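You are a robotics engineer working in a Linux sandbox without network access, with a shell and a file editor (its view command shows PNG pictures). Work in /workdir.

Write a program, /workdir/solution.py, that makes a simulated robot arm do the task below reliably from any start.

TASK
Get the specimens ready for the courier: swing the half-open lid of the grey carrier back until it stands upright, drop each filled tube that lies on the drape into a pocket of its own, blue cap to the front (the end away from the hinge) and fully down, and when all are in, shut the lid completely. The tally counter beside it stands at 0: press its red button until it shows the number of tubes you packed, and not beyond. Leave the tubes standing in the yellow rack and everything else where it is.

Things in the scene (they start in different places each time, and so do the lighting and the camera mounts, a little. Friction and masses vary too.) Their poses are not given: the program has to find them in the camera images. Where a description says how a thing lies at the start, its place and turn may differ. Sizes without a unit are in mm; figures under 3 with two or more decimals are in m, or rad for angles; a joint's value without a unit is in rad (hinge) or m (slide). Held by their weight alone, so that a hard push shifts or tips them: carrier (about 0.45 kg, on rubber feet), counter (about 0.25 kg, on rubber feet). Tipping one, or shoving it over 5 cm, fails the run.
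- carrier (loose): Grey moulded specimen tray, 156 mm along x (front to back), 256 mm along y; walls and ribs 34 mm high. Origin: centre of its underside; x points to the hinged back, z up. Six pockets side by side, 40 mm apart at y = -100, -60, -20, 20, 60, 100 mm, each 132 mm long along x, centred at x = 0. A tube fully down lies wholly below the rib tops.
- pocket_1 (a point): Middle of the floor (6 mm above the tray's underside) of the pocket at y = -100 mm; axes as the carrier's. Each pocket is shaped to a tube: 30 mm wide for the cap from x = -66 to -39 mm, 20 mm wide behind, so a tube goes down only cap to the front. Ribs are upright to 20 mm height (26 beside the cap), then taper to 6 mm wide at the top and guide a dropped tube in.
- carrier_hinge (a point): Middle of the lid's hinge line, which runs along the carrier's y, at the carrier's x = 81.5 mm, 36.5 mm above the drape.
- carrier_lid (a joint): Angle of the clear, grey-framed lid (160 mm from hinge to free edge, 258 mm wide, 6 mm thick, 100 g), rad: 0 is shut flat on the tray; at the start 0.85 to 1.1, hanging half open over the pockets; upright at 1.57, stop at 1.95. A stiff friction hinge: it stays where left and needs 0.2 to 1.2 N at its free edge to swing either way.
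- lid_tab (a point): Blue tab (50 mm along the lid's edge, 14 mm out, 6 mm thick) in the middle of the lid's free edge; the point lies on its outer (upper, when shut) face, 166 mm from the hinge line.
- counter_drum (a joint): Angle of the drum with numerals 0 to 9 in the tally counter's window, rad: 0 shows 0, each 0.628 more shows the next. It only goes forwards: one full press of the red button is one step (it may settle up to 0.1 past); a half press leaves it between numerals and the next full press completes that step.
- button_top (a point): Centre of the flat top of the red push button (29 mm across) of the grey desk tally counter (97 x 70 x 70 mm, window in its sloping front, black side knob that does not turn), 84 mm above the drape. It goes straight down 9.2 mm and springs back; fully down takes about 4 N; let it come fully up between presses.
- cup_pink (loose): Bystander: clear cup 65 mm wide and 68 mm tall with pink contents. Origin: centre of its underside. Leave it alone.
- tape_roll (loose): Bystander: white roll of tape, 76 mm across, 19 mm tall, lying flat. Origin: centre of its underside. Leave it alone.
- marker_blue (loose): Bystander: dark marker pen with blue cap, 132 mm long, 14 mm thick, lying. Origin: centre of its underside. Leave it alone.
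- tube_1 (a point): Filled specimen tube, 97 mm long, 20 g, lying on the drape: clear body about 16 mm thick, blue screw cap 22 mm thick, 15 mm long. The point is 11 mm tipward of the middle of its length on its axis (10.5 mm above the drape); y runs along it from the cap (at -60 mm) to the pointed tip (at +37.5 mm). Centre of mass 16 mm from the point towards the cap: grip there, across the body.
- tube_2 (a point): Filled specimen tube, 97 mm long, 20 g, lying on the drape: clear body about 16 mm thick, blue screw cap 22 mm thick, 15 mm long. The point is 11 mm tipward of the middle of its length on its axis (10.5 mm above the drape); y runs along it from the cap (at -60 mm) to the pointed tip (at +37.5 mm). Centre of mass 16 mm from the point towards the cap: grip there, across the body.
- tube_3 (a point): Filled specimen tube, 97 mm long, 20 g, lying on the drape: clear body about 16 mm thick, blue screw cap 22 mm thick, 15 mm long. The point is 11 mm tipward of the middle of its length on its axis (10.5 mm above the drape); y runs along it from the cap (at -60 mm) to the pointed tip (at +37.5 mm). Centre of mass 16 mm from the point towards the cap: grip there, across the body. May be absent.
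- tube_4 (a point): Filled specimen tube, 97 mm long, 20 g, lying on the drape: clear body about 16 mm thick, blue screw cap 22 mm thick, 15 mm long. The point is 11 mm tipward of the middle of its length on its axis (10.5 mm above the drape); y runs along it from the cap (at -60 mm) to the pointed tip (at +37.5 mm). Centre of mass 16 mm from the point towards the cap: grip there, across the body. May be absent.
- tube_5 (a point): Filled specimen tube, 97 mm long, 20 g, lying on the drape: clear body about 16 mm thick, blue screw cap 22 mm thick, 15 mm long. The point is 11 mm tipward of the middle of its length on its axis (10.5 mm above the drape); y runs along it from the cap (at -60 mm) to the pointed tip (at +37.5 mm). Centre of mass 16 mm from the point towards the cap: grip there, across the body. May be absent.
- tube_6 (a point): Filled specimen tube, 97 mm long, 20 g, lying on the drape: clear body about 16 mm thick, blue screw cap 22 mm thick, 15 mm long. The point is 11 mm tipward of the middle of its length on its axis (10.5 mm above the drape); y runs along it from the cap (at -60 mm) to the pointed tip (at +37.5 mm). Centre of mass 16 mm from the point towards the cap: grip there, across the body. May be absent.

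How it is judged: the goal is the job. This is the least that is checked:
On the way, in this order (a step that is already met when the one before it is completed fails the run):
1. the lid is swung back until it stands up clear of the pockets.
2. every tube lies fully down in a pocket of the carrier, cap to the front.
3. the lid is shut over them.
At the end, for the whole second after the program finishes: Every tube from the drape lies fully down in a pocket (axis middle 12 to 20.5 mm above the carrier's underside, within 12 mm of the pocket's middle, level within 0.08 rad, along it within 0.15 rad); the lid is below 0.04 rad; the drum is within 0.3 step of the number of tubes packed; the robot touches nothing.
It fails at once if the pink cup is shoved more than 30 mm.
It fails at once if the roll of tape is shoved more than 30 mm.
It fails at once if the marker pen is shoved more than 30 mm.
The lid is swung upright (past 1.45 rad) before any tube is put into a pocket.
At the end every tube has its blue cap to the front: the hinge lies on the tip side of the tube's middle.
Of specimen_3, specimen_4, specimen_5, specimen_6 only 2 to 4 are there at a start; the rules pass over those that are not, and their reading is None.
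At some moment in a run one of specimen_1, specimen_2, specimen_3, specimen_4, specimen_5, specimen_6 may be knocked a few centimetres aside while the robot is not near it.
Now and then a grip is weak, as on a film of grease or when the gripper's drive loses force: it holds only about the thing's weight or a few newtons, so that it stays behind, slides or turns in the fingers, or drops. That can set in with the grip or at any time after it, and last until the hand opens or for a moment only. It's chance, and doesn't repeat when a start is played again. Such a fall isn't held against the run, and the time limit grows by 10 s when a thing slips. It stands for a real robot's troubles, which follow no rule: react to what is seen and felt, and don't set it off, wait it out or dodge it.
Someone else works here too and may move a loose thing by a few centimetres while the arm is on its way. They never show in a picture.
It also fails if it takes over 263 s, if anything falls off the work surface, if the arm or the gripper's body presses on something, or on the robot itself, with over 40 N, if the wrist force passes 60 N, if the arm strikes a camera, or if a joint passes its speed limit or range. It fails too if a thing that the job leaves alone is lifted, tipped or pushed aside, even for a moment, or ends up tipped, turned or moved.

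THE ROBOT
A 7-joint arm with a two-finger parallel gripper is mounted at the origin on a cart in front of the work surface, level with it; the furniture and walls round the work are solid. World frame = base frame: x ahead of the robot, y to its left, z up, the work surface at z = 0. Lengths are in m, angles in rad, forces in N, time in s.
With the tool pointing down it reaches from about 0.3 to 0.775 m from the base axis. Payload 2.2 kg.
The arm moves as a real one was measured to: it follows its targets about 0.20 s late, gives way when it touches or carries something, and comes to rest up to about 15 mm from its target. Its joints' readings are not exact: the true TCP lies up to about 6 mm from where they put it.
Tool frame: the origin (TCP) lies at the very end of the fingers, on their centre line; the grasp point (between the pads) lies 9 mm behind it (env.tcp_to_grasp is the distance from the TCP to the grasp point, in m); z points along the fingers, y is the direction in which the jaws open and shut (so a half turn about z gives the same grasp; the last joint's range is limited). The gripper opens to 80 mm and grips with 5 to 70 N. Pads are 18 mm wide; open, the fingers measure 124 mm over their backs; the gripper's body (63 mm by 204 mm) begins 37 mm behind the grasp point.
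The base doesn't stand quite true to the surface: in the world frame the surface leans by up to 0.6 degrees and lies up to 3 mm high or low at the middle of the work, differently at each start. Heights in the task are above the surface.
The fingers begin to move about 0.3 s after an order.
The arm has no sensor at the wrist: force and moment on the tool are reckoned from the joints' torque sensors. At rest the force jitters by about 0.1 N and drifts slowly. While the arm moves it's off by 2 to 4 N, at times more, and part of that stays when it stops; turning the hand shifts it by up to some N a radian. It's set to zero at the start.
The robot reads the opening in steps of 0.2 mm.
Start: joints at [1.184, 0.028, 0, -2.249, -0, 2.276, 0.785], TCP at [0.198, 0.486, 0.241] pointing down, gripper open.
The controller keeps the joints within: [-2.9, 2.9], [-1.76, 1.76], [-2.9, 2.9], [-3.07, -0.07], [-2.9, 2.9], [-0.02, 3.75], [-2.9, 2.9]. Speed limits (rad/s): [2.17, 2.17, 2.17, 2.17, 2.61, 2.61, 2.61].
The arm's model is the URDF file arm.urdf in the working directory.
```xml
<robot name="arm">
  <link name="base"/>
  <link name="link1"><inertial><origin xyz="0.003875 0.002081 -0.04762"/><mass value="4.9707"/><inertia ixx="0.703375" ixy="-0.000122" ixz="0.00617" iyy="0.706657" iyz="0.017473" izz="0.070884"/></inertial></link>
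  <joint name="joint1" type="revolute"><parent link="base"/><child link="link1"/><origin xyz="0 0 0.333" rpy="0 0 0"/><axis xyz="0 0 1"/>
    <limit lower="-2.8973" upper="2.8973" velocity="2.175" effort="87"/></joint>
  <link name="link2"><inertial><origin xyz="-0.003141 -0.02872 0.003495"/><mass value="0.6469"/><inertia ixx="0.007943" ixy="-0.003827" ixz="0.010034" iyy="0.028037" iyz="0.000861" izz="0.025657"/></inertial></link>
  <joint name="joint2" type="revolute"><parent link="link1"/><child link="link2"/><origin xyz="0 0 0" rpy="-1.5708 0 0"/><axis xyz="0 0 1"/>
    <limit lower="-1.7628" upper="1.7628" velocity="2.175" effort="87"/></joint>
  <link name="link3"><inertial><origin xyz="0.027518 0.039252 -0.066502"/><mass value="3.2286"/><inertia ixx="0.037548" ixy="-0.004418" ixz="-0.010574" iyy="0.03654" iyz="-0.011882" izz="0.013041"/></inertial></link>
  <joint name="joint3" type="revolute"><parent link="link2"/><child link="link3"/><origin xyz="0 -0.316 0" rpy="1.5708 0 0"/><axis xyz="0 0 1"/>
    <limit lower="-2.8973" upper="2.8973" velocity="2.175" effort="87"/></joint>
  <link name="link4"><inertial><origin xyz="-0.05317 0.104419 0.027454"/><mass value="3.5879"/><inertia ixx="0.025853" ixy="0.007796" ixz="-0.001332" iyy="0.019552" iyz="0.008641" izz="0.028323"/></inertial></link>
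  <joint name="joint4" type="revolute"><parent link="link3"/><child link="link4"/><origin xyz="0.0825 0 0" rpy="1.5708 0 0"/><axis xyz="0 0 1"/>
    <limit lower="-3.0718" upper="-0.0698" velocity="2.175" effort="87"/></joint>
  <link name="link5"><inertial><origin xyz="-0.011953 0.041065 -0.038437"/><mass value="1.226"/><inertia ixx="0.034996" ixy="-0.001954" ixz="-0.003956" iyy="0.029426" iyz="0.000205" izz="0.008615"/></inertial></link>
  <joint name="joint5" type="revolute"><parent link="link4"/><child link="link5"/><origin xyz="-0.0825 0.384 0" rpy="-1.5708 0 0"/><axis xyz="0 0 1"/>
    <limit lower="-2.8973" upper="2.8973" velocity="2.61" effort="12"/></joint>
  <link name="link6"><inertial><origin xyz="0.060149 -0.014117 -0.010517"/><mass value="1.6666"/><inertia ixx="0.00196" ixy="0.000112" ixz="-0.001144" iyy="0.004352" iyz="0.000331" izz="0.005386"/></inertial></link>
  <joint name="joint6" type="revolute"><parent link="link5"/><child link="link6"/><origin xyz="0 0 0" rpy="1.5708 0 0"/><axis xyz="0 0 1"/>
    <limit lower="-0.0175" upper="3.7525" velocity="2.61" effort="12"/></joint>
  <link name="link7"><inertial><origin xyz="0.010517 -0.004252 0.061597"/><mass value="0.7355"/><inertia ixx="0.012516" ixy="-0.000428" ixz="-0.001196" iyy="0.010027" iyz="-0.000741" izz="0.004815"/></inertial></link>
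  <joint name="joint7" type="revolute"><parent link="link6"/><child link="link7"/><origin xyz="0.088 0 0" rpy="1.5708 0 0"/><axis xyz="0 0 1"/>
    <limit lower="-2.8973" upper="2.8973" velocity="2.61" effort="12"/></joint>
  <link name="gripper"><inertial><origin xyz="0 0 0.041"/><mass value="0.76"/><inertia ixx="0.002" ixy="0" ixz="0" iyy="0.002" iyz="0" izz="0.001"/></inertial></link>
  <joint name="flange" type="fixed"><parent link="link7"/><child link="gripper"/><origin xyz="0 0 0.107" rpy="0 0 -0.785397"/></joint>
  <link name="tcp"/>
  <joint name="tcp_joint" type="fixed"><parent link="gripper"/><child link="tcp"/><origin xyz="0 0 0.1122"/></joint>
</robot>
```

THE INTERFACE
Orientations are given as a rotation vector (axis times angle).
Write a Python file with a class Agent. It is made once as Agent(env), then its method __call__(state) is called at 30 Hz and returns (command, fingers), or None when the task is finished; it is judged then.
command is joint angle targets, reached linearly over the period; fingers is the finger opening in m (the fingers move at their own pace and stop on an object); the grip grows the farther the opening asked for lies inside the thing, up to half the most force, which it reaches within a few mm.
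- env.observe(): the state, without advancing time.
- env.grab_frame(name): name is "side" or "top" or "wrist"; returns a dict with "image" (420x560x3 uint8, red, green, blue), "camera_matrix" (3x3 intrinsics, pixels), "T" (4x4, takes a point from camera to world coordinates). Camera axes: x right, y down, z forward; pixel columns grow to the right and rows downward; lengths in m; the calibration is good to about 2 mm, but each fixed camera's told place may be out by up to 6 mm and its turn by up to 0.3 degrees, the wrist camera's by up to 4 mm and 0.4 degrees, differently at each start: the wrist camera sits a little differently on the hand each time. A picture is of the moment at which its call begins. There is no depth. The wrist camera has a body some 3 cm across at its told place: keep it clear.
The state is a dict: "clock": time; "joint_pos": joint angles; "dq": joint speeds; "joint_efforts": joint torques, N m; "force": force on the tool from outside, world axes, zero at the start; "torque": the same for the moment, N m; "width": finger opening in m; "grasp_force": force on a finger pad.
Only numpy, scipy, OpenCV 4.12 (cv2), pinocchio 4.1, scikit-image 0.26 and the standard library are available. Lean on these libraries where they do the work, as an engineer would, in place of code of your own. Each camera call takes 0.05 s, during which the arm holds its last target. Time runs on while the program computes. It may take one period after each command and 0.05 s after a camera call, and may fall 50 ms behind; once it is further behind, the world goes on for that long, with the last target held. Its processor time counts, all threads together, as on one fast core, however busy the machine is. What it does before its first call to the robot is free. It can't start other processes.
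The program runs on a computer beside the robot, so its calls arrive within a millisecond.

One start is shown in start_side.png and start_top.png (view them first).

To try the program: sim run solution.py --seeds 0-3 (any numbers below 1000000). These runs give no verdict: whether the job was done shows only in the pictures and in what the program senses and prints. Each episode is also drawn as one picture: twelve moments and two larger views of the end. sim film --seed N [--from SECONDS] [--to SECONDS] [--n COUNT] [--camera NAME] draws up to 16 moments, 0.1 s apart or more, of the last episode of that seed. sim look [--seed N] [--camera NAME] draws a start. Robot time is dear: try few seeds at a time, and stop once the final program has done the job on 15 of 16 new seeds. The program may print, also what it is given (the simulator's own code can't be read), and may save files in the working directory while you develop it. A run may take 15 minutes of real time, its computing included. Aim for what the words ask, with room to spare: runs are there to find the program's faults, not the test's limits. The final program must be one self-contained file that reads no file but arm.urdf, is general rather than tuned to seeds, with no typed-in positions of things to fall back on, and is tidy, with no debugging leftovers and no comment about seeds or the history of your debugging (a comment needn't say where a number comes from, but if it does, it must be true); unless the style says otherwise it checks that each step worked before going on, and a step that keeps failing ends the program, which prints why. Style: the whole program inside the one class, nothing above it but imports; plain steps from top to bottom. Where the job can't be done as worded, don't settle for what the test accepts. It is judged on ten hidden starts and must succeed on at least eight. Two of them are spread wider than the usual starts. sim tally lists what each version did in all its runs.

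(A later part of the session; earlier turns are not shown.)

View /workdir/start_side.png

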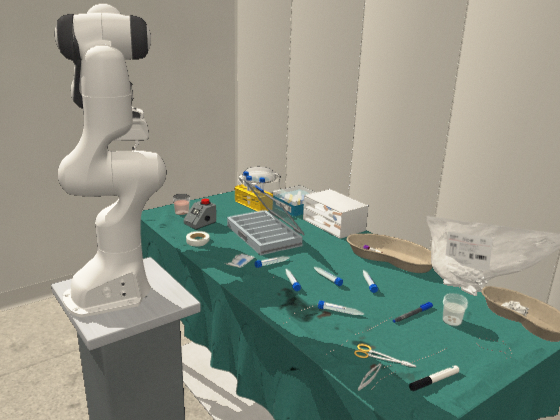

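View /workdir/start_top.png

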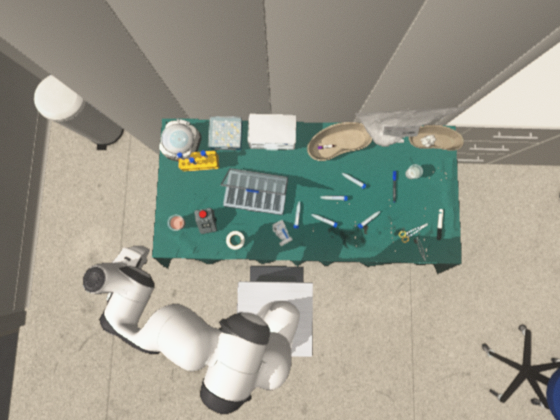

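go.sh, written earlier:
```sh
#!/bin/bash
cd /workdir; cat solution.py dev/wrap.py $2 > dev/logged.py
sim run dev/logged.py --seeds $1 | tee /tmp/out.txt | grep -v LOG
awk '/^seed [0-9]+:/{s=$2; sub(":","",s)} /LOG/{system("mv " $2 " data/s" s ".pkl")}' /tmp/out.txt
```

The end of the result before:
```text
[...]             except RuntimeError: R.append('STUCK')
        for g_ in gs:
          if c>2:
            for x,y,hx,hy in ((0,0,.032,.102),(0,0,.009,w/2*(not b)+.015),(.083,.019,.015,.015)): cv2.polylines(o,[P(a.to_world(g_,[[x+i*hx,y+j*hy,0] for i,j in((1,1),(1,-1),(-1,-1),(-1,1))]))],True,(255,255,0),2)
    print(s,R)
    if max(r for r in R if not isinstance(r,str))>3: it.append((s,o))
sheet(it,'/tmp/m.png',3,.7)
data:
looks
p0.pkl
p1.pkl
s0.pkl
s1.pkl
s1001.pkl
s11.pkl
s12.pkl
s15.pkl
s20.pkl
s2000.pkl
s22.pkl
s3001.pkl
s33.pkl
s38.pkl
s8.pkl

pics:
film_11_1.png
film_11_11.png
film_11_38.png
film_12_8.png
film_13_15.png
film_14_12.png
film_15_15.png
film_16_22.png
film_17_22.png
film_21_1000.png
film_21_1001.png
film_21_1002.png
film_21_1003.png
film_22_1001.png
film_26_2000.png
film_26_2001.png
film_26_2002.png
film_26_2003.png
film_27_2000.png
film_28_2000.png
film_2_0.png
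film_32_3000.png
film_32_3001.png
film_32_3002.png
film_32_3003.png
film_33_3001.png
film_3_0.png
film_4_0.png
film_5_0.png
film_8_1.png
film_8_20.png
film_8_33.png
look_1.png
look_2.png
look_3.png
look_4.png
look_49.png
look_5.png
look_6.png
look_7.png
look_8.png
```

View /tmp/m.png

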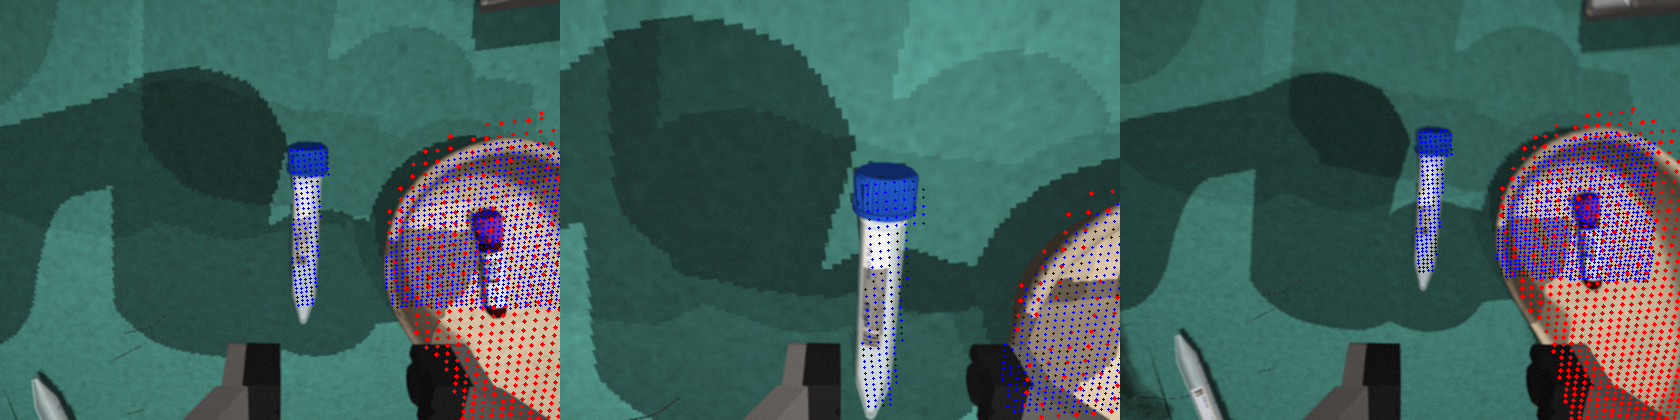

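```bash
cd /workdir && cp /tmp/prev.py solution.py && (cd dev; cd ..; python3 dev/maps.py $(seq 0 99) > /tmp/before.txt 2>&1); python3 - <<'E'
exec(open('dev/ed.py').read())
method('carve_scenery','''
    def carve_scenery(self, top, side):
        """Bulky things other than the carrier: each column grows until a camera sees drape through it.

        The brown pulp dishes are shallow and widest at the rim, so they are taken as their outline at its height.
        """
        points = self.grid([0, 0], self.REACH + 0.15, 0.006, 0)
        bulky = ndimage.binary_opening(self.sample(top, "drape", points) < 0.5, np.ones((6, 6)))
        bulky &= (points[..., 0] > 0.28) & ~self.on_carrier(points, 0.03)
        warmth = self.sample(top, "warm", points)
        brown = np.abs(warmth - np.median(warmth[self.on_carrier(points, 0)]) - 0.36) < 0.16
        dish = ndimage.binary_opening(ndimage.binary_fill_holes(brown), np.ones((11, 11)))
        dish = ndimage.binary_dilation(dish, np.ones((3, 3)), iterations=5)
        dishes = self.on_plane(top, self.project(top, points[bulky & dish]), 0.03) + [0, 0, 0.008]
        growing = bulky & ~dish
        for _ in range(25):
            points[growing, 2] += 0.005
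            for view in (top, side):
                growing[growing] = ~(self.sample(view, "drape", points[growing]) > 0.5)
        return np.vstack([points[points[..., 2] > 0.03], dishes])
''')
rep("""        self.carrier = self.lid = None  #""","""        self.blocked = []  # grips at which the hand met something on its way down
        self.carrier = self.lid = None  #""")
rep("""                raise RuntimeError("a finger landed on something beside the tube")
""","""                self.report("the hand met something beside the tube")
                self.blocked.append(grip)
                yield from self.rise(0.065)
                continue
            self.blocked = [other for other in self.blocked if self.distance(other, grip) > 0.08]
""")
rep("""        end or the other way round come last, as the tube must then be set down and gripped again.
""","""        end or the other way round come last, as the tube must then be set down and gripped again. A grip that
        was blocked is shunned, and near it the fingers ask for more room.
""")
rep("""            depth = max(self.overlap(grip, opening, columns), np.linalg.norm(grip[:2]) - self.REACH)
""","""            unlike = [self.distance(grip, other) + 0.03 * abs(np.sin(grip[3] - other[3])) for other in blocked]
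            depth = max(self.overlap(grip, opening + 0.006 * bool(blocked), columns),
                        np.linalg.norm(grip[:2]) - self.REACH, 0.008 * (min(unlike, default=1) < 0.01))
""")
rep("""        outline = [[x, side * (self.CAP_RADIUS if""","""        blocked = [other for other in self.blocked if self.on_tube(tube, other[:3], 0.005)]
        outline = [[x, side * (self.CAP_RADIUS if""")
save()
E
python3 /tmp/t4.py | grep -v '^3'; python3 dev/maps.py $(seq 0 99) > /tmp/after.txt 2>&1; diff /tmp/before.txt /tmp/after.txt | grep '^[<>]' | sort -k2,2n -s
```

View /tmp/m.png

```text
[0.0122 0.0023 0.    ]
[ 0.65   -0.1378  0.0179  1.4661] (np.float64(1.1696850179134946), array([ 0.6454, -0.1811,  0.0033,  1.4661]), np.float64(0.03), np.float64(0.0006994750298558242)) [ 0.6461 -0.1741  0.0202  1.4666]
[[-0.0148 -0.0432  0.038 ]
 [-0.009  -0.0426  0.038 ]
 [-0.0031 -0.042   0.038 ]
 [ 0.0027 -0.0414  0.038 ]
 [ 0.0086 -0.0408  0.038 ]
 [-0.0142 -0.0491  0.038 ]
 [-0.0083 -0.0485  0.038 ]
 [-0.0025 -0.0479  0.038 ]
 [ 0.0034 -0.0473  0.038 ]
 [ 0.0092 -0.0466  0.038 ]
 [ 0.0151 -0.046   0.038 ]
 [-0.0136 -0.0549  0.038 ]
 [-0.0077 -0.0543  0.038 ]
 [-0.0019 -0.0537  0.038 ]
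 [ 0.004  -0.0531  0.038 ]
 [ 0.0098 -0.0525  0.038 ]
 [ 0.0157 -0.0519  0.038 ]
 [-0.0013 -0.0596  0.038 ]
 [ 0.0046 -0.059   0.038 ]
 [ 0.0104 -0.0583  0.038 ]]
<   File "/workdir/solution.py", line 1004, in to_world
>   File "/workdir/solution.py", line 1017, in to_world
```

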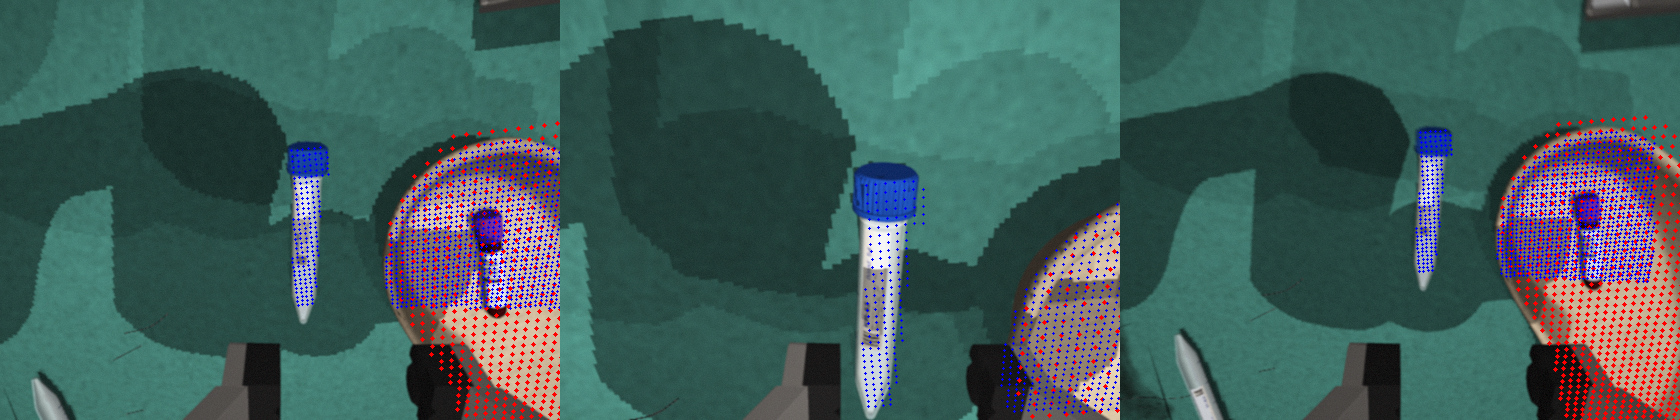

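```bash
cd /workdir && sed -i 's/for g_ in gs:/for g_ in gs[:2]:/; s/    print(s,R)/    print(s,R,"NODISH" if (np.isclose(a.scenery[:,2],.038)\&(a.scenery[:,0]>.6)\&(np.abs(a.scenery[:,1]+.25)<.12)).sum()<300 and "NEW" in os.environ else "")/; 1a import os' dev/maps.py && cp solution.py /tmp/new.py && cp /tmp/prev.py solution.py && python3 dev/maps.py $(seq 0 99) > /tmp/before.txt 2>&1; cp /tmp/new.py solution.py; NEW=1 python3 dev/maps.py $(seq 0 99) > /tmp/after.txt 2>&1; diff /tmp/before.txt /tmp/after.txt | grep '^[<>]' | sort -k2,2n -s; echo; grep nudge /tmp/after.txt
```

```text
< 42 [2.5, 'pre 0.8 0.001', 0.8, 0.4, 0.4, 0.0, 0.4] 
> 42 [2.9, 'pre 1.8 0.001', 0.8, 0.4, 0.4, 0.0, 0.4] 
< 45 [4.4, 'pre 6.1 0.009', 'nudge1', 0.4, 0.4, 0.4] 
> 45 [5.4, 'pre 6.1 0.009', 'nudge1', 0.4, 0.4, 0.4] 
< 57 [1.3, 0.0, 0.4, 0.0, 0.4] 
> 57 [2.1, 0.0, 0.4, 0.0, 0.4] 
< 72 [9.8, 'pre 9.8 0.011', 'nudge4', 0.8, 0.4, 0.8, 0.4, 1.0] 
> 72 [11.1, 'pre 11.1 0.014', 'nudge4', 0.8, 0.4, 0.8, 0.4, 1.0] 
< 83 [0.5, 0.0, 0.4, 0.4, 0.4] 
> 83 [0.4, 0.0, 0.4, 0.4, 0.4] 

1 [19.1, 'pre 11.1 0.007', 'nudge4', 0.4, 0.4, 0.4, 0.4, 0.4] 
18 [6.8, 'pre 7.3 0.009', 'nudge1', 0.4, 0.4, 0.4] 
45 [5.4, 'pre 6.1 0.009', 'nudge1', 0.4, 0.4, 0.4] 
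72 [11.1, 'pre 11.1 0.014', 'nudge4', 0.8, 0.4, 0.8, 0.4, 1.0] 
91 [8.3, 'pre 10.6 0.017', 'nudge4', 0.0, 0.0, 0.0, 0.4, 0.4] 
96 [7.2, 'pre 6.2 0.010', 'nudge1', 0.4, 0.4, 0.0, 0.9]
```

```bash
cd /workdir && dev/go.sh 3001,72,18,91; python3 dev/ends.py 3001 72 18 91
```

View /tmp/e.png

```text
seed 3001: ran (137.83 s, 0.75 s of it while the program computed)
  peaks (forces smoothed over 0.04 s; joint_speed as a share of its limit): {'wrist_N': 11.93, 'joint_speed': 0.7}; upsets: ['specimen_1 knocked at 49.6 s']
  printed:
    Done: 5 tubes packed, lid shut, button pressed 5 times.
seed 72: ran (194.55 s, 2.38 s of it while the program computed)
  peaks (forces smoothed over 0.04 s; joint_speed as a share of its limit): {'wrist_N': 14.66, 'joint_speed': 0.7}; upsets: ['specimen_1 was moved 23 mm at 15.5 s', 'specimen_4 knocked at 31.2 s']
  printed:
    Done: 6 tubes packed, lid shut, button pressed 6 times.
seed 18: ran (146.82 s, 4.29 s of it while the program computed)
  peaks (forces smoothed over 0.04 s; joint_speed as a share of its limit): {'wrist_N': 11.69, 'joint_speed': 0.7}; upsets: ['specimen_1 was moved 35 mm at 8.0 s', 'specimen_2 knocked at 30.6 s']
  printed:
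    9 s, the hand met something beside the tube.
    12 s, the hand met something beside the tube.
    18 s, the hand met something beside the tube.
    23 s, the hand met something beside the tube.
    28 s, the hand met something beside the tube.
    29 s, clear behind lid: the tube could not be lifted.
    Done: 4 tubes packed, lid shut, button pressed 4 times.
seed 91: ran (193.58 s, 3.55 s of it while the program computed)
  peaks (forces smoothed over 0.04 s; joint_speed as a share of its limit): {'wrist_N': 12.9, 'joint_speed': 0.7}; upsets: ['specimen_1 was moved 15 mm at 16.8 s', 'specimen_5 knocked at 24.3 s']
  printed:
    107 s, nudging a hemmed-in tube clear.
    Done: 6 tubes packed, lid shut, button pressed 6 times.
seed 18 drawn, picture: /workdir/pics/film_37_18.png
seed 72 drawn, picture: /workdir/pics/film_37_72.png
seed 91 drawn, picture: /workdir/pics/film_37_91.png
seed 3001 drawn, picture: /workdir/pics/film_37_3001.png
4 run
```

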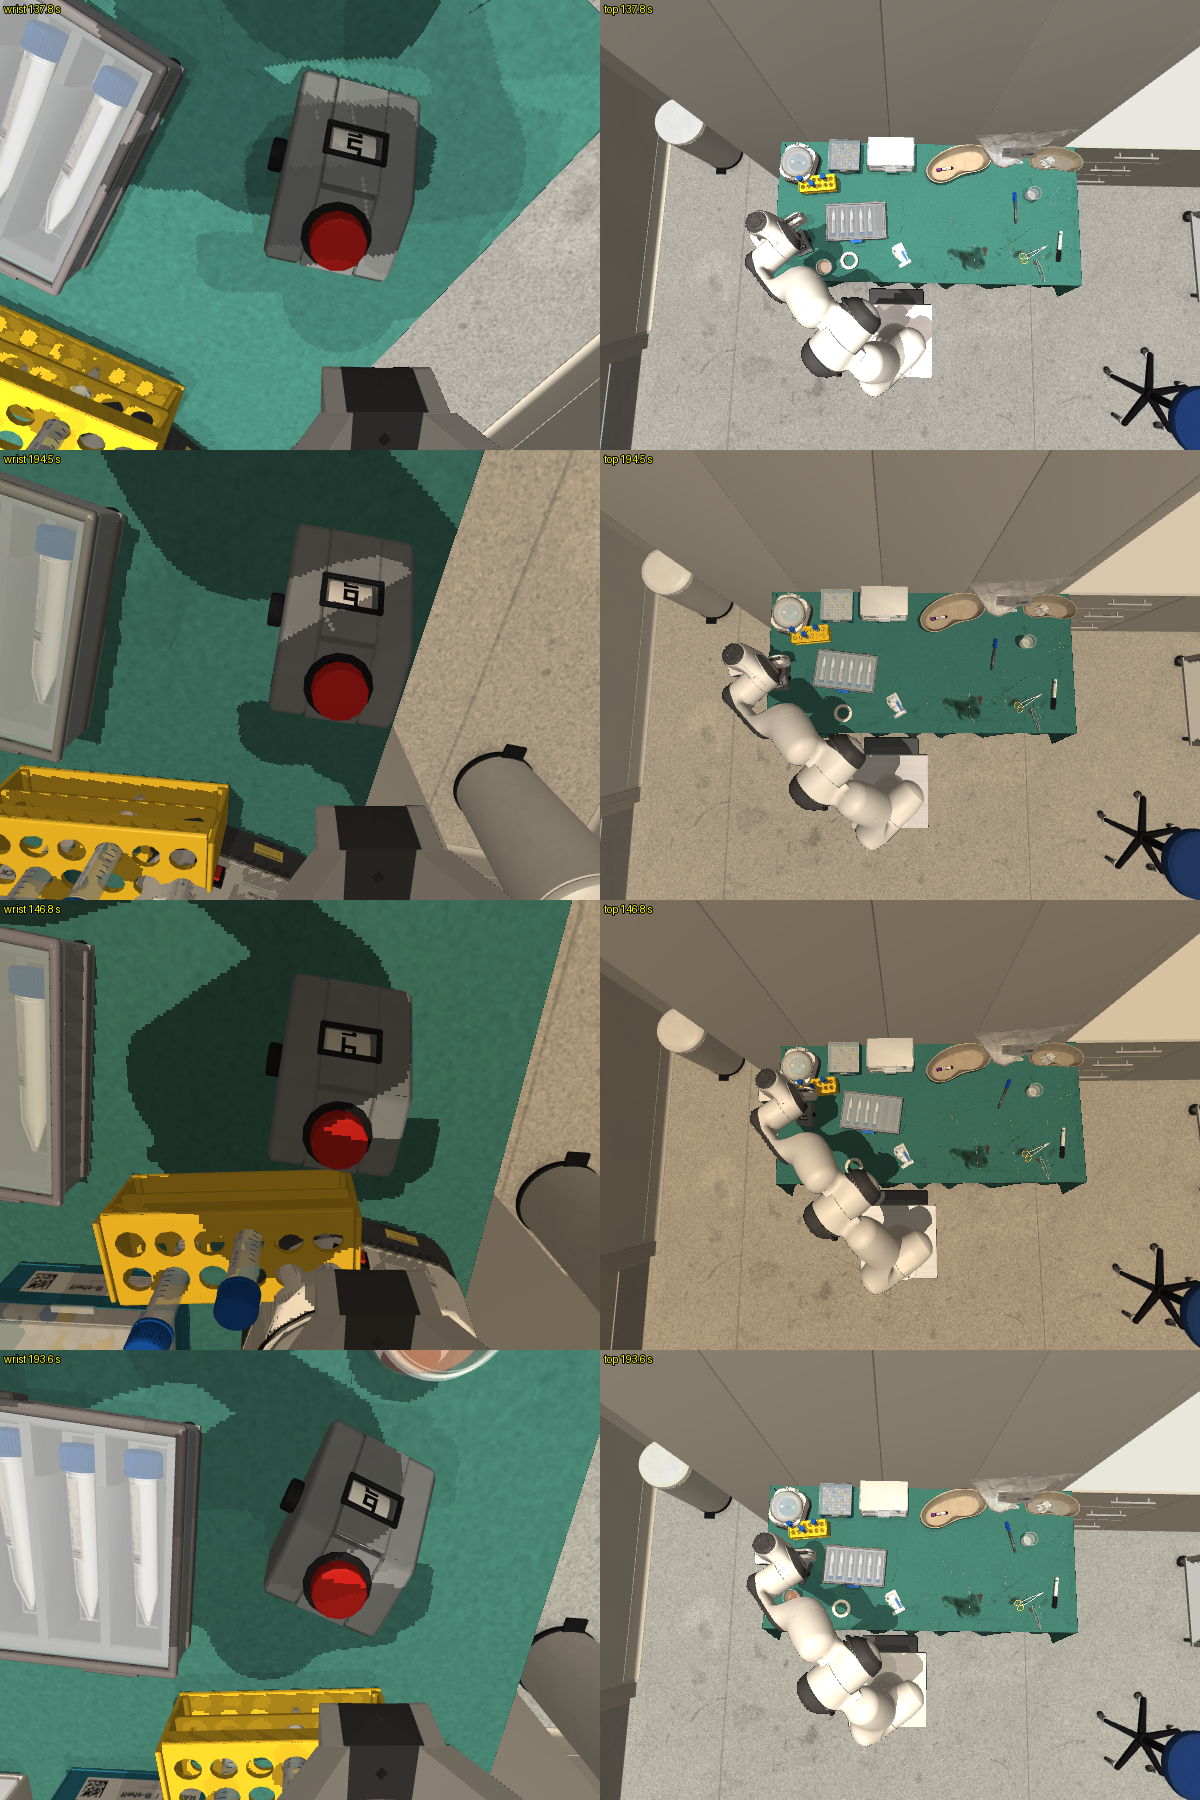

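```bash
cd /workdir && for s in 18 72 91 3001 1 11 12 15 20 22 33 38 8 1001; do echo -n "$s: "; python3 - $s <<'E'
import sys; sys.path.insert(0,'dev')
from off import *
F,L,N=load(sys.argv[1]); print([n.split('[')[1].split()[2] for n in N if 'inspect_lid' in n][:1],[(round(float(n.split()[2])*1e3),round(float(n.split()[3])*1e3)) for n in N if 'touch_down' in n and float(n.split()[2])<.06])
E
done; python3 dev/show.py 18 4 40
```

View /tmp/m.png

```text
18: ['0.0079'] [(16, 0), (20, 0), (15, 0), (15, 0), (15, 0), (37, 0), (0, 3), (0, 3), (-1, 3), (11, 3), (39, 3)]
72: ['0.0036'] [(33, 0), (0, -1), (1, -1), (1, -1), (1, -1), (2, -1), (0, -1), (0, -1), (1, -1), (39, -1)]
91: ['0.0013'] [(32, 0), (2, -2), (3, -2), (3, -2), (4, -2), (4, -2), (1, -2), (2, -2), (39, -2)]
3001: ['0.0083'] [(37, 0), (-3, 3), (-3, 3), (-4, 3), (-5, 3), (6, 3), (39, 3)]
1: ['0.0036'] [(-1, 0), (34, 0), (0, 0), (1, 0), (0, 0), (0, 0), (0, 0), (2, 0), (39, 0)]
11: ['-0.0008'] [(32, 0), (0, -2), (0, -2), (1, -2), (1, -2), (1, -2), (1, -2), (0, -2), (39, -2)]
12: ['0.0064'] [(36, 0), (2, 2), (1, 2), (3, 2), (1, 2), (39, 2)]
15: ['0.0044'] [(34, 0), (-2, 0), (-2, 0), (-3, 0), (-4, 0), (-4, 0), (39, 0)]
20: ['0.0056'] [(34, 0), (4, 0), (3, 0), (2, 0), (3, 0), (3, 0), (39, 0)]
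22: ['-0.0003'] [(32, 0), (1, -2), (1, -2), (1, -2), (18, -2), (2, -2), (2, -2), (1, -2), (1, -2), (40, -2)]
33: ['0.002'] [(-2, 0), (-2, 0), (-2, 0), (-1, 0), (33, 0), (1, -1), (1, -1), (2, -1), (1, -1), (39, -1)]
38: ['0.0027'] [(33, 0), (3, -1), (4, -1), (5, -1), (5, -1), (4, -1), (3, -1), (24, -1), (3, -1), (2, -1), (39, -1)]
8: ['0.0035'] [(34, 0), (0, 0), (1, 0), (0, 0), (24, 0), (0, 0), (59, 0), (59, 0), (59, 0)]
1001: ['0.0007'] [(32, 0), (-1, -2), (-1, -2), (-1, -2), (1, -2), (39, -2)]
4.3 measure_lid 1.0799999999999994
4.3 inspect_lid [ 0.5599  0.1103  0.0078 -0.1259] 1.08
8.5 touch_down 0.0159 0.0 0.6
12.5 touch_down 0.0197 0.0 0.5
17.8 touch_down 0.0146 0.0 0.4
23.0 touch_down 0.0146 0.0 0.7
28.3 touch_down 0.0146 0.0 0.5
31.6 measure_lid 1.0799999999999994
31.6 inspect_lid [ 0.56    0.1102  0.0078 -0.1255] 1.08
31.6 measure_lid 1.0799999999999994
31.6 inspect_lid [ 0.5599  0.1103  0.0078 -0.1256] 1.08
37.5 measure_lid 1.659999999999999
37.5 inspect_lid [ 0.5597  0.1097  0.0067 -0.1301] 1.66
```

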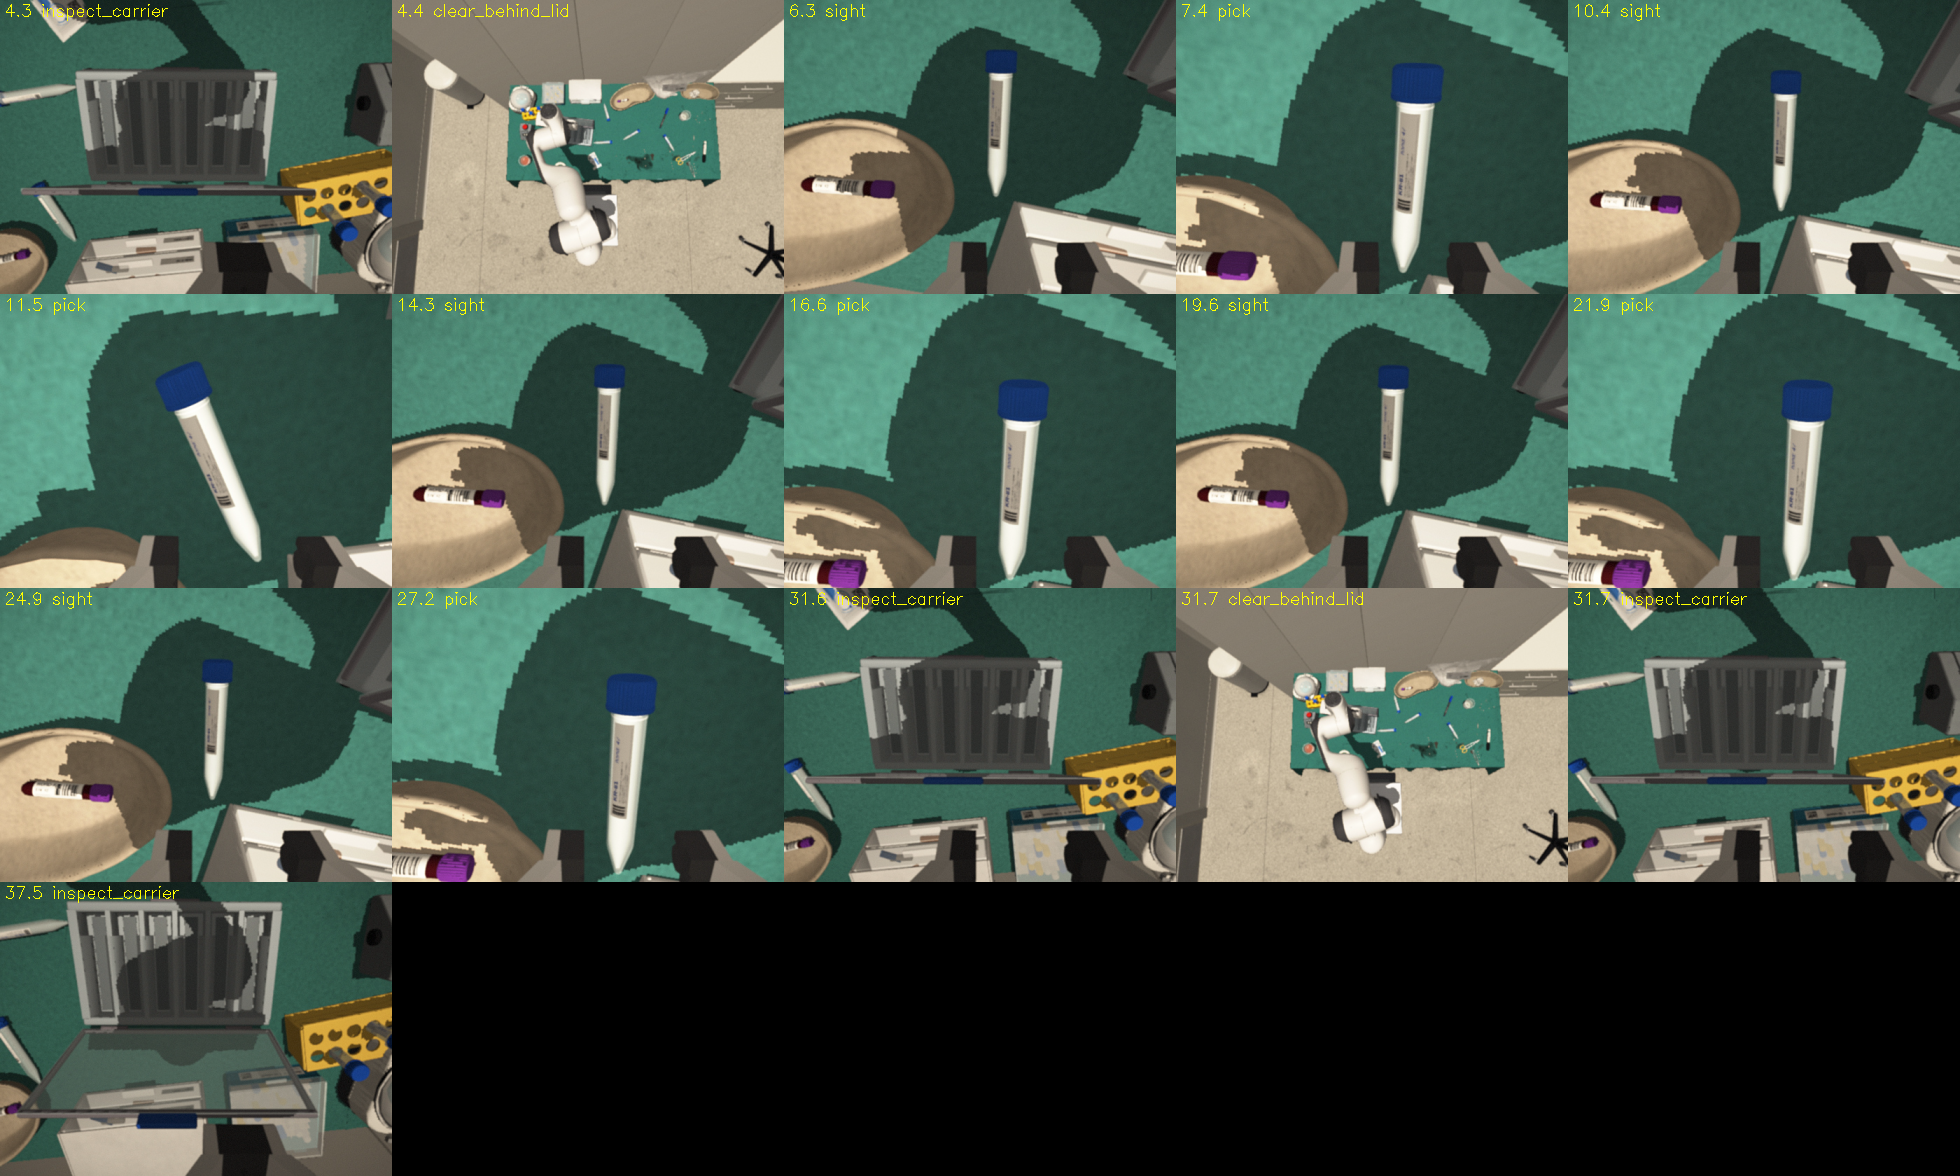

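```bash
cd /workdir && cat > /tmp/t5.py <<'E'
import sys; sys.path.insert(0,'dev')
from off import *
for s in (18,3001,72):
    F,L,N=load(s)
    for n in N:
        if 'touch_down' in n and float(n.split()[2])<.06:
            t=float(n.split()[0]); ls=[l for l in L if t-.2<l[0]['clock']<t+.25]
            H=np.array([a.hand_pose(l[0]) for l in ls])
            print(s,t,H[6],'r=%.3f'%np.hypot(*H[6][:2]),'w=%.3f'%ls[0][0]['width'],'zmin %.1f'%(H[:,2].min()*1e3),'gf',np.round([l[0]['grasp_force'] for l in ls],1)[3:])
E
python3 /tmp/t5.py; sim film --seed 18 --from 17.8 --to 28.3 --n 3 --camera wrist;  sim film --seed 18 --from 8.5 --to 12.5 --n 2 --camera wrist
```

View /workdir/pics/part_4_18.png

View /workdir/pics/part_5_18.png

```text
18 8.5 [ 0.6902 -0.105   0.0159  3.3869] r=0.698 w=0.030 zmin 15.0 gf [0.  0.  0.1 0.6 1.3 1.7 1.2 0.6 0.2 0. ]
18 12.5 [ 0.6904 -0.1055  0.0189  2.9861] r=0.698 w=0.049 zmin 18.2 gf [0.  0.1 0.5 1.  1.3 0.9 0.7 0.4 0.1 0. ]
18 17.8 [ 0.6801 -0.1071  0.0136  3.3863] r=0.688 w=0.038 zmin 13.6 gf [0.1 0.4 0.8 1.2 1.  0.5 0.1 0.  0.  0. ]
18 23.0 [ 0.6803 -0.1072  0.0146  3.3862] r=0.689 w=0.038 zmin 13.9 gf [0.  0.  0.2 0.7 1.2 1.4 1.1 0.5 0.2 0. ]
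18 28.3 [ 0.6803 -0.1071  0.0146  3.3862] r=0.689 w=0.038 zmin 13.8 gf [0.  0.  0.1 0.5 1.  1.3 1.1 0.5 0.2 0. ]
18 40.2 [0.5405 0.1118 0.0368 3.0115] r=0.552 w=0.000 zmin 36.8 gf [0.  0.  0.  8.  3.5 3.7 2.5 0.  0.  0. ]
18 49.6 [ 0.4831 -0.0928  0.0027 -1.5356] r=0.492 w=0.038 zmin 2.4 gf [0.  0.  0.  0.1 5.6 5.4 5.  3.5 0.  0. ]
18 68.8 [ 0.5642 -0.2586  0.0028 -1.0458] r=0.621 w=0.038 zmin 2.5 gf [0.  0.  0.  0.  3.2 2.8 2.5 2.  0.  0. ]
18 86.1 [ 0.4851 -0.4943  0.002   0.5425] r=0.693 w=0.038 zmin 1.9 gf [0.  0.  2.7 1.9 2.  2.3 0.  0.  0.  0. ]
18 103.7 [ 0.6261 -0.152   0.0134 -2.1141] r=0.644 w=0.077 zmin 13.0 gf [0.  0.  0.2 1.1 2.7 2.6 2.4 2.1 1.7 1.4 1.3]
18 128.0 [0.5043 0.1169 0.0418 3.0108] r=0.518 w=0.000 zmin 41.6 gf [0.1 7.4 4.4 3.7 2.3 0.  0.  0.  0.  0. ]
3001 13.1 [0.4931 0.1735 0.0373 3.2018] r=0.523 w=0.000 zmin 37.2 gf [0.  0.  0.  4.6 4.1 4.1 2.4 0.  0.  0. ]
3001 20.6 [ 0.5376 -0.1212  0.0007  1.6414] r=0.551 w=0.038 zmin 0.7 gf [0.  0.  0.  4.2 4.2 3.9 2.6 0.  0.  0. ]
3001 37.9 [ 0.3926 -0.1964  0.0004 -1.7104] r=0.439 w=0.038 zmin 0.4 gf [0.  0.  0.  6.3 5.1 4.8 3.2 0.  0.  0. ]
3001 57.7 [ 0.4466 -0.3498 -0.0011 -1.5   ] r=0.567 w=0.038 zmin -1.2 gf [ 0.  16.6  0.8  2.9  2.7  0.   0.   0.   0.   0. ]
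3001 77.3 [ 0.5222 -0.4616 -0.0014 -1.7963] r=0.697 w=0.038 zmin -2.0 gf [0.  0.  0.  0.  7.3 0.4 1.7 2.  0.  0.  0. ]
3001 94.6 [ 0.6442 -0.1737  0.0092  1.4667] r=0.667 w=0.030 zmin 8.8 gf [0.  0.  0.  1.3 3.9 3.4 3.1 2.1 1.2 0.8 0.6]
3001 115.2 [0.4566 0.1716 0.0424 3.2029] r=0.488 w=0.000 zmin 42.2 gf [0.1 9.3 4.4 4.  2.5 0.  0.  0.  0.  0. ]
72 12.2 [0.4931 0.1934 0.0332 3.0302] r=0.530 w=0.000 zmin 33.2 gf [0.  0.  0.8 4.3 4.2 2.2 0.  0.  0.  0. ]
72 19.7 [ 0.5453 -0.1095 -0.0003  2.1822] r=0.556 w=0.038 zmin -0.4 gf [ 0.  12.1  1.5  2.   2.3  0.   0.   0.   0.   0. ]
72 34.2 [ 0.6163 -0.1766  0.0002  1.2574] r=0.641 w=0.038 zmin 0.0 gf [0.  0.  6.9 2.3 2.1 2.3 0.  0.  0.  0. ]
72 49.3 [ 0.4514 -0.2697  0.0007  0.7688] r=0.526 w=0.038 zmin 0.7 gf [0.  0.  6.9 4.8 4.3 3.1 0.  0.  0.  0. ]
72 64.7 [ 0.6091 -0.3506  0.0009  2.9084] r=0.703 w=0.042 zmin 0.9 gf [0.  7.1 1.2 2.8 2.2 0.1 0.1 0.1 0.  0. ]
72 79.0 [ 0.34   -0.4242  0.0014  2.5154] r=0.544 w=0.049 zmin 1.4 gf [0.  0.  4.  3.3 3.9 2.7 0.  0.  0.  0. ]
72 99.3 [ 0.6912 -0.0475 -0.0002  3.0105] r=0.693 w=0.080 zmin -0.2 gf [0.  0.1 4.  4.3 4.3 3.6 2.6 2.6 2.2 2.3 2.2]
72 126.9 [ 0.6307 -0.0782 -0.0002  2.8984] r=0.636 w=0.038 zmin -0.3 gf [0.  0.  0.  1.7 2.3 3.1 2.4 0.1 0.  0.  0. ]
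72 148.8 [ 0.5647 -0.1556  0.      2.6362] r=0.586 w=0.038 zmin -0.1 gf [0.  0.  0.  2.2 2.8 4.  2.9 0.  0.  0. ]
72 168.6 [0.4561 0.1976 0.0383 3.0296] r=0.497 w=0.000 zmin 38.3 gf [0.1 0.1 0.1 8.4 5.3 3.9 2.6 0.  0.  0. ]
picture: /workdir/pics/part_4_18.png
picture: /workdir/pics/part_5_18.png
```

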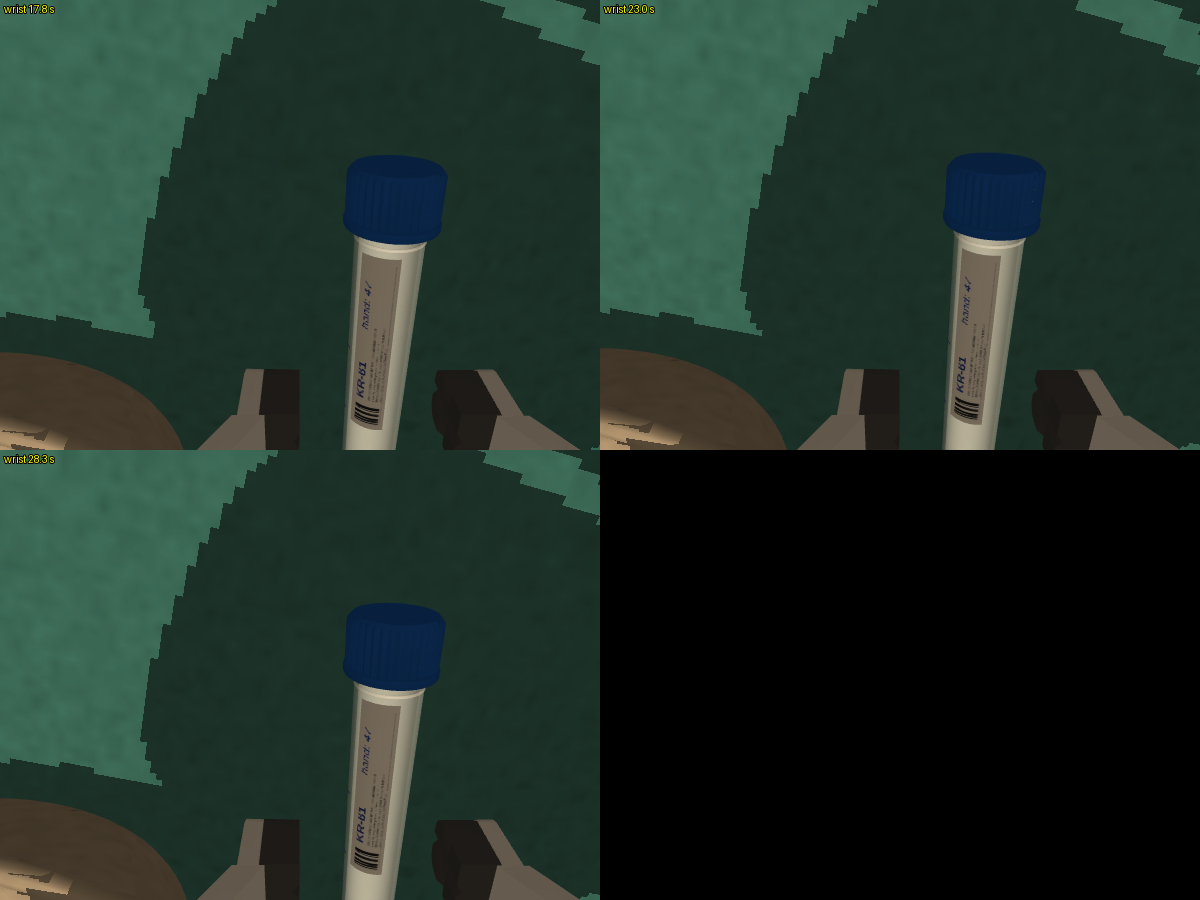

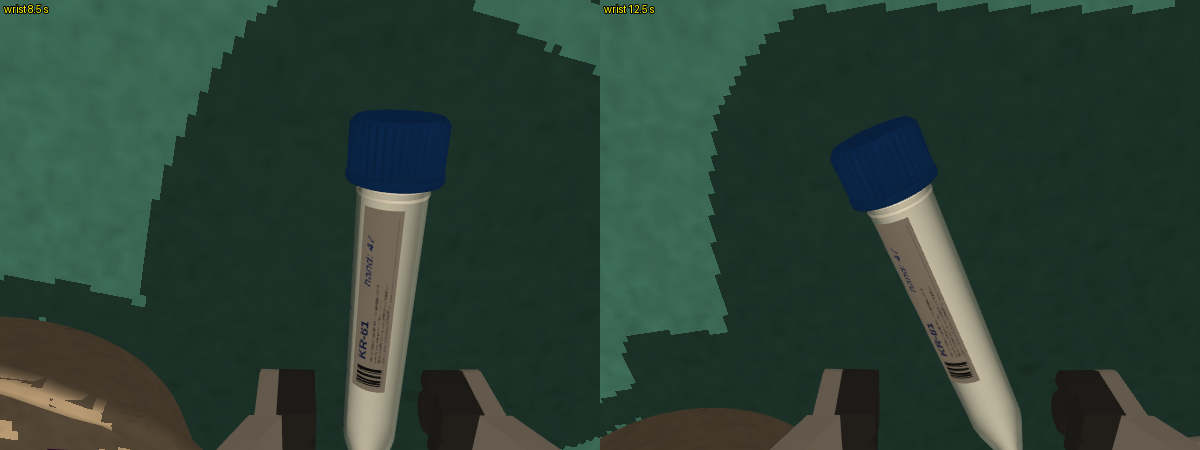

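```bash
cd /workdir && cat > /tmp/t6.py <<'E'
import sys,glob; sys.path.insert(0,'dev')
from off import *
S=3
xs,ys=np.arange(.88,.54,-.001/S),np.arange(.06,-.46,-.001/S)
P=lambda p:np.c_[(.06-p[:,1])*1e3*S,(.88-p[:,0])*1e3*S].astype(np.int32)
o=None
for s in (18,3001,72,91,1,11,12,15,20,22,33,38,8,1001):
    F,L,N=load(s)
    if s in (18,3001,72,91):
        env.f['top'],env.f['side']=F[0],F[1]; a.camera_shift=np.zeros(3); a.survey(); a.camera_shift=F[-1]['camera_shift']; v=a.look('top')
        if o is None: o=cv2.remap(F[0]['image'],a.project(v,np.stack(np.broadcast_arrays(xs[:,None],ys,.03),-1)).astype(np.float32),None,2)
        d=a.scenery+a.camera_shift; d=d[np.isclose(d[:,2],.038)]
        for p in P(d): cv2.circle(o,p.tolist(),1,(0,0,255),-1)
    for n in N:
        if 'touch_down' in n and float(n.split()[2])<.03:
            t=float(n.split()[0]); l=[l for l in L if t-.03<l[0]['clock']][0]; H=a.hand_pose(l[0]); w=l[0]['width']; hit=float(n.split()[2])>.0055
            for sg in (-1,1):
                q=P(a.to_world(H,[[i*.0105,sg*(w/2+j),0] for i,j in((1,0),(1,.022),(-1,.022),(-1,0))])); cv2.polylines(o,[q],True,(255,0,0) if hit else (255,255,0),1)
            cv2.putText(o,f"{s}:{float(n.split()[2])*1e3:.0f}",P(H[None])[0].tolist(),0,.4,(255,255,255))
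cv2.imwrite('/tmp/m.png',o[...,::-1])
E
python3 /tmp/t6.py
```

View /tmp/m.png

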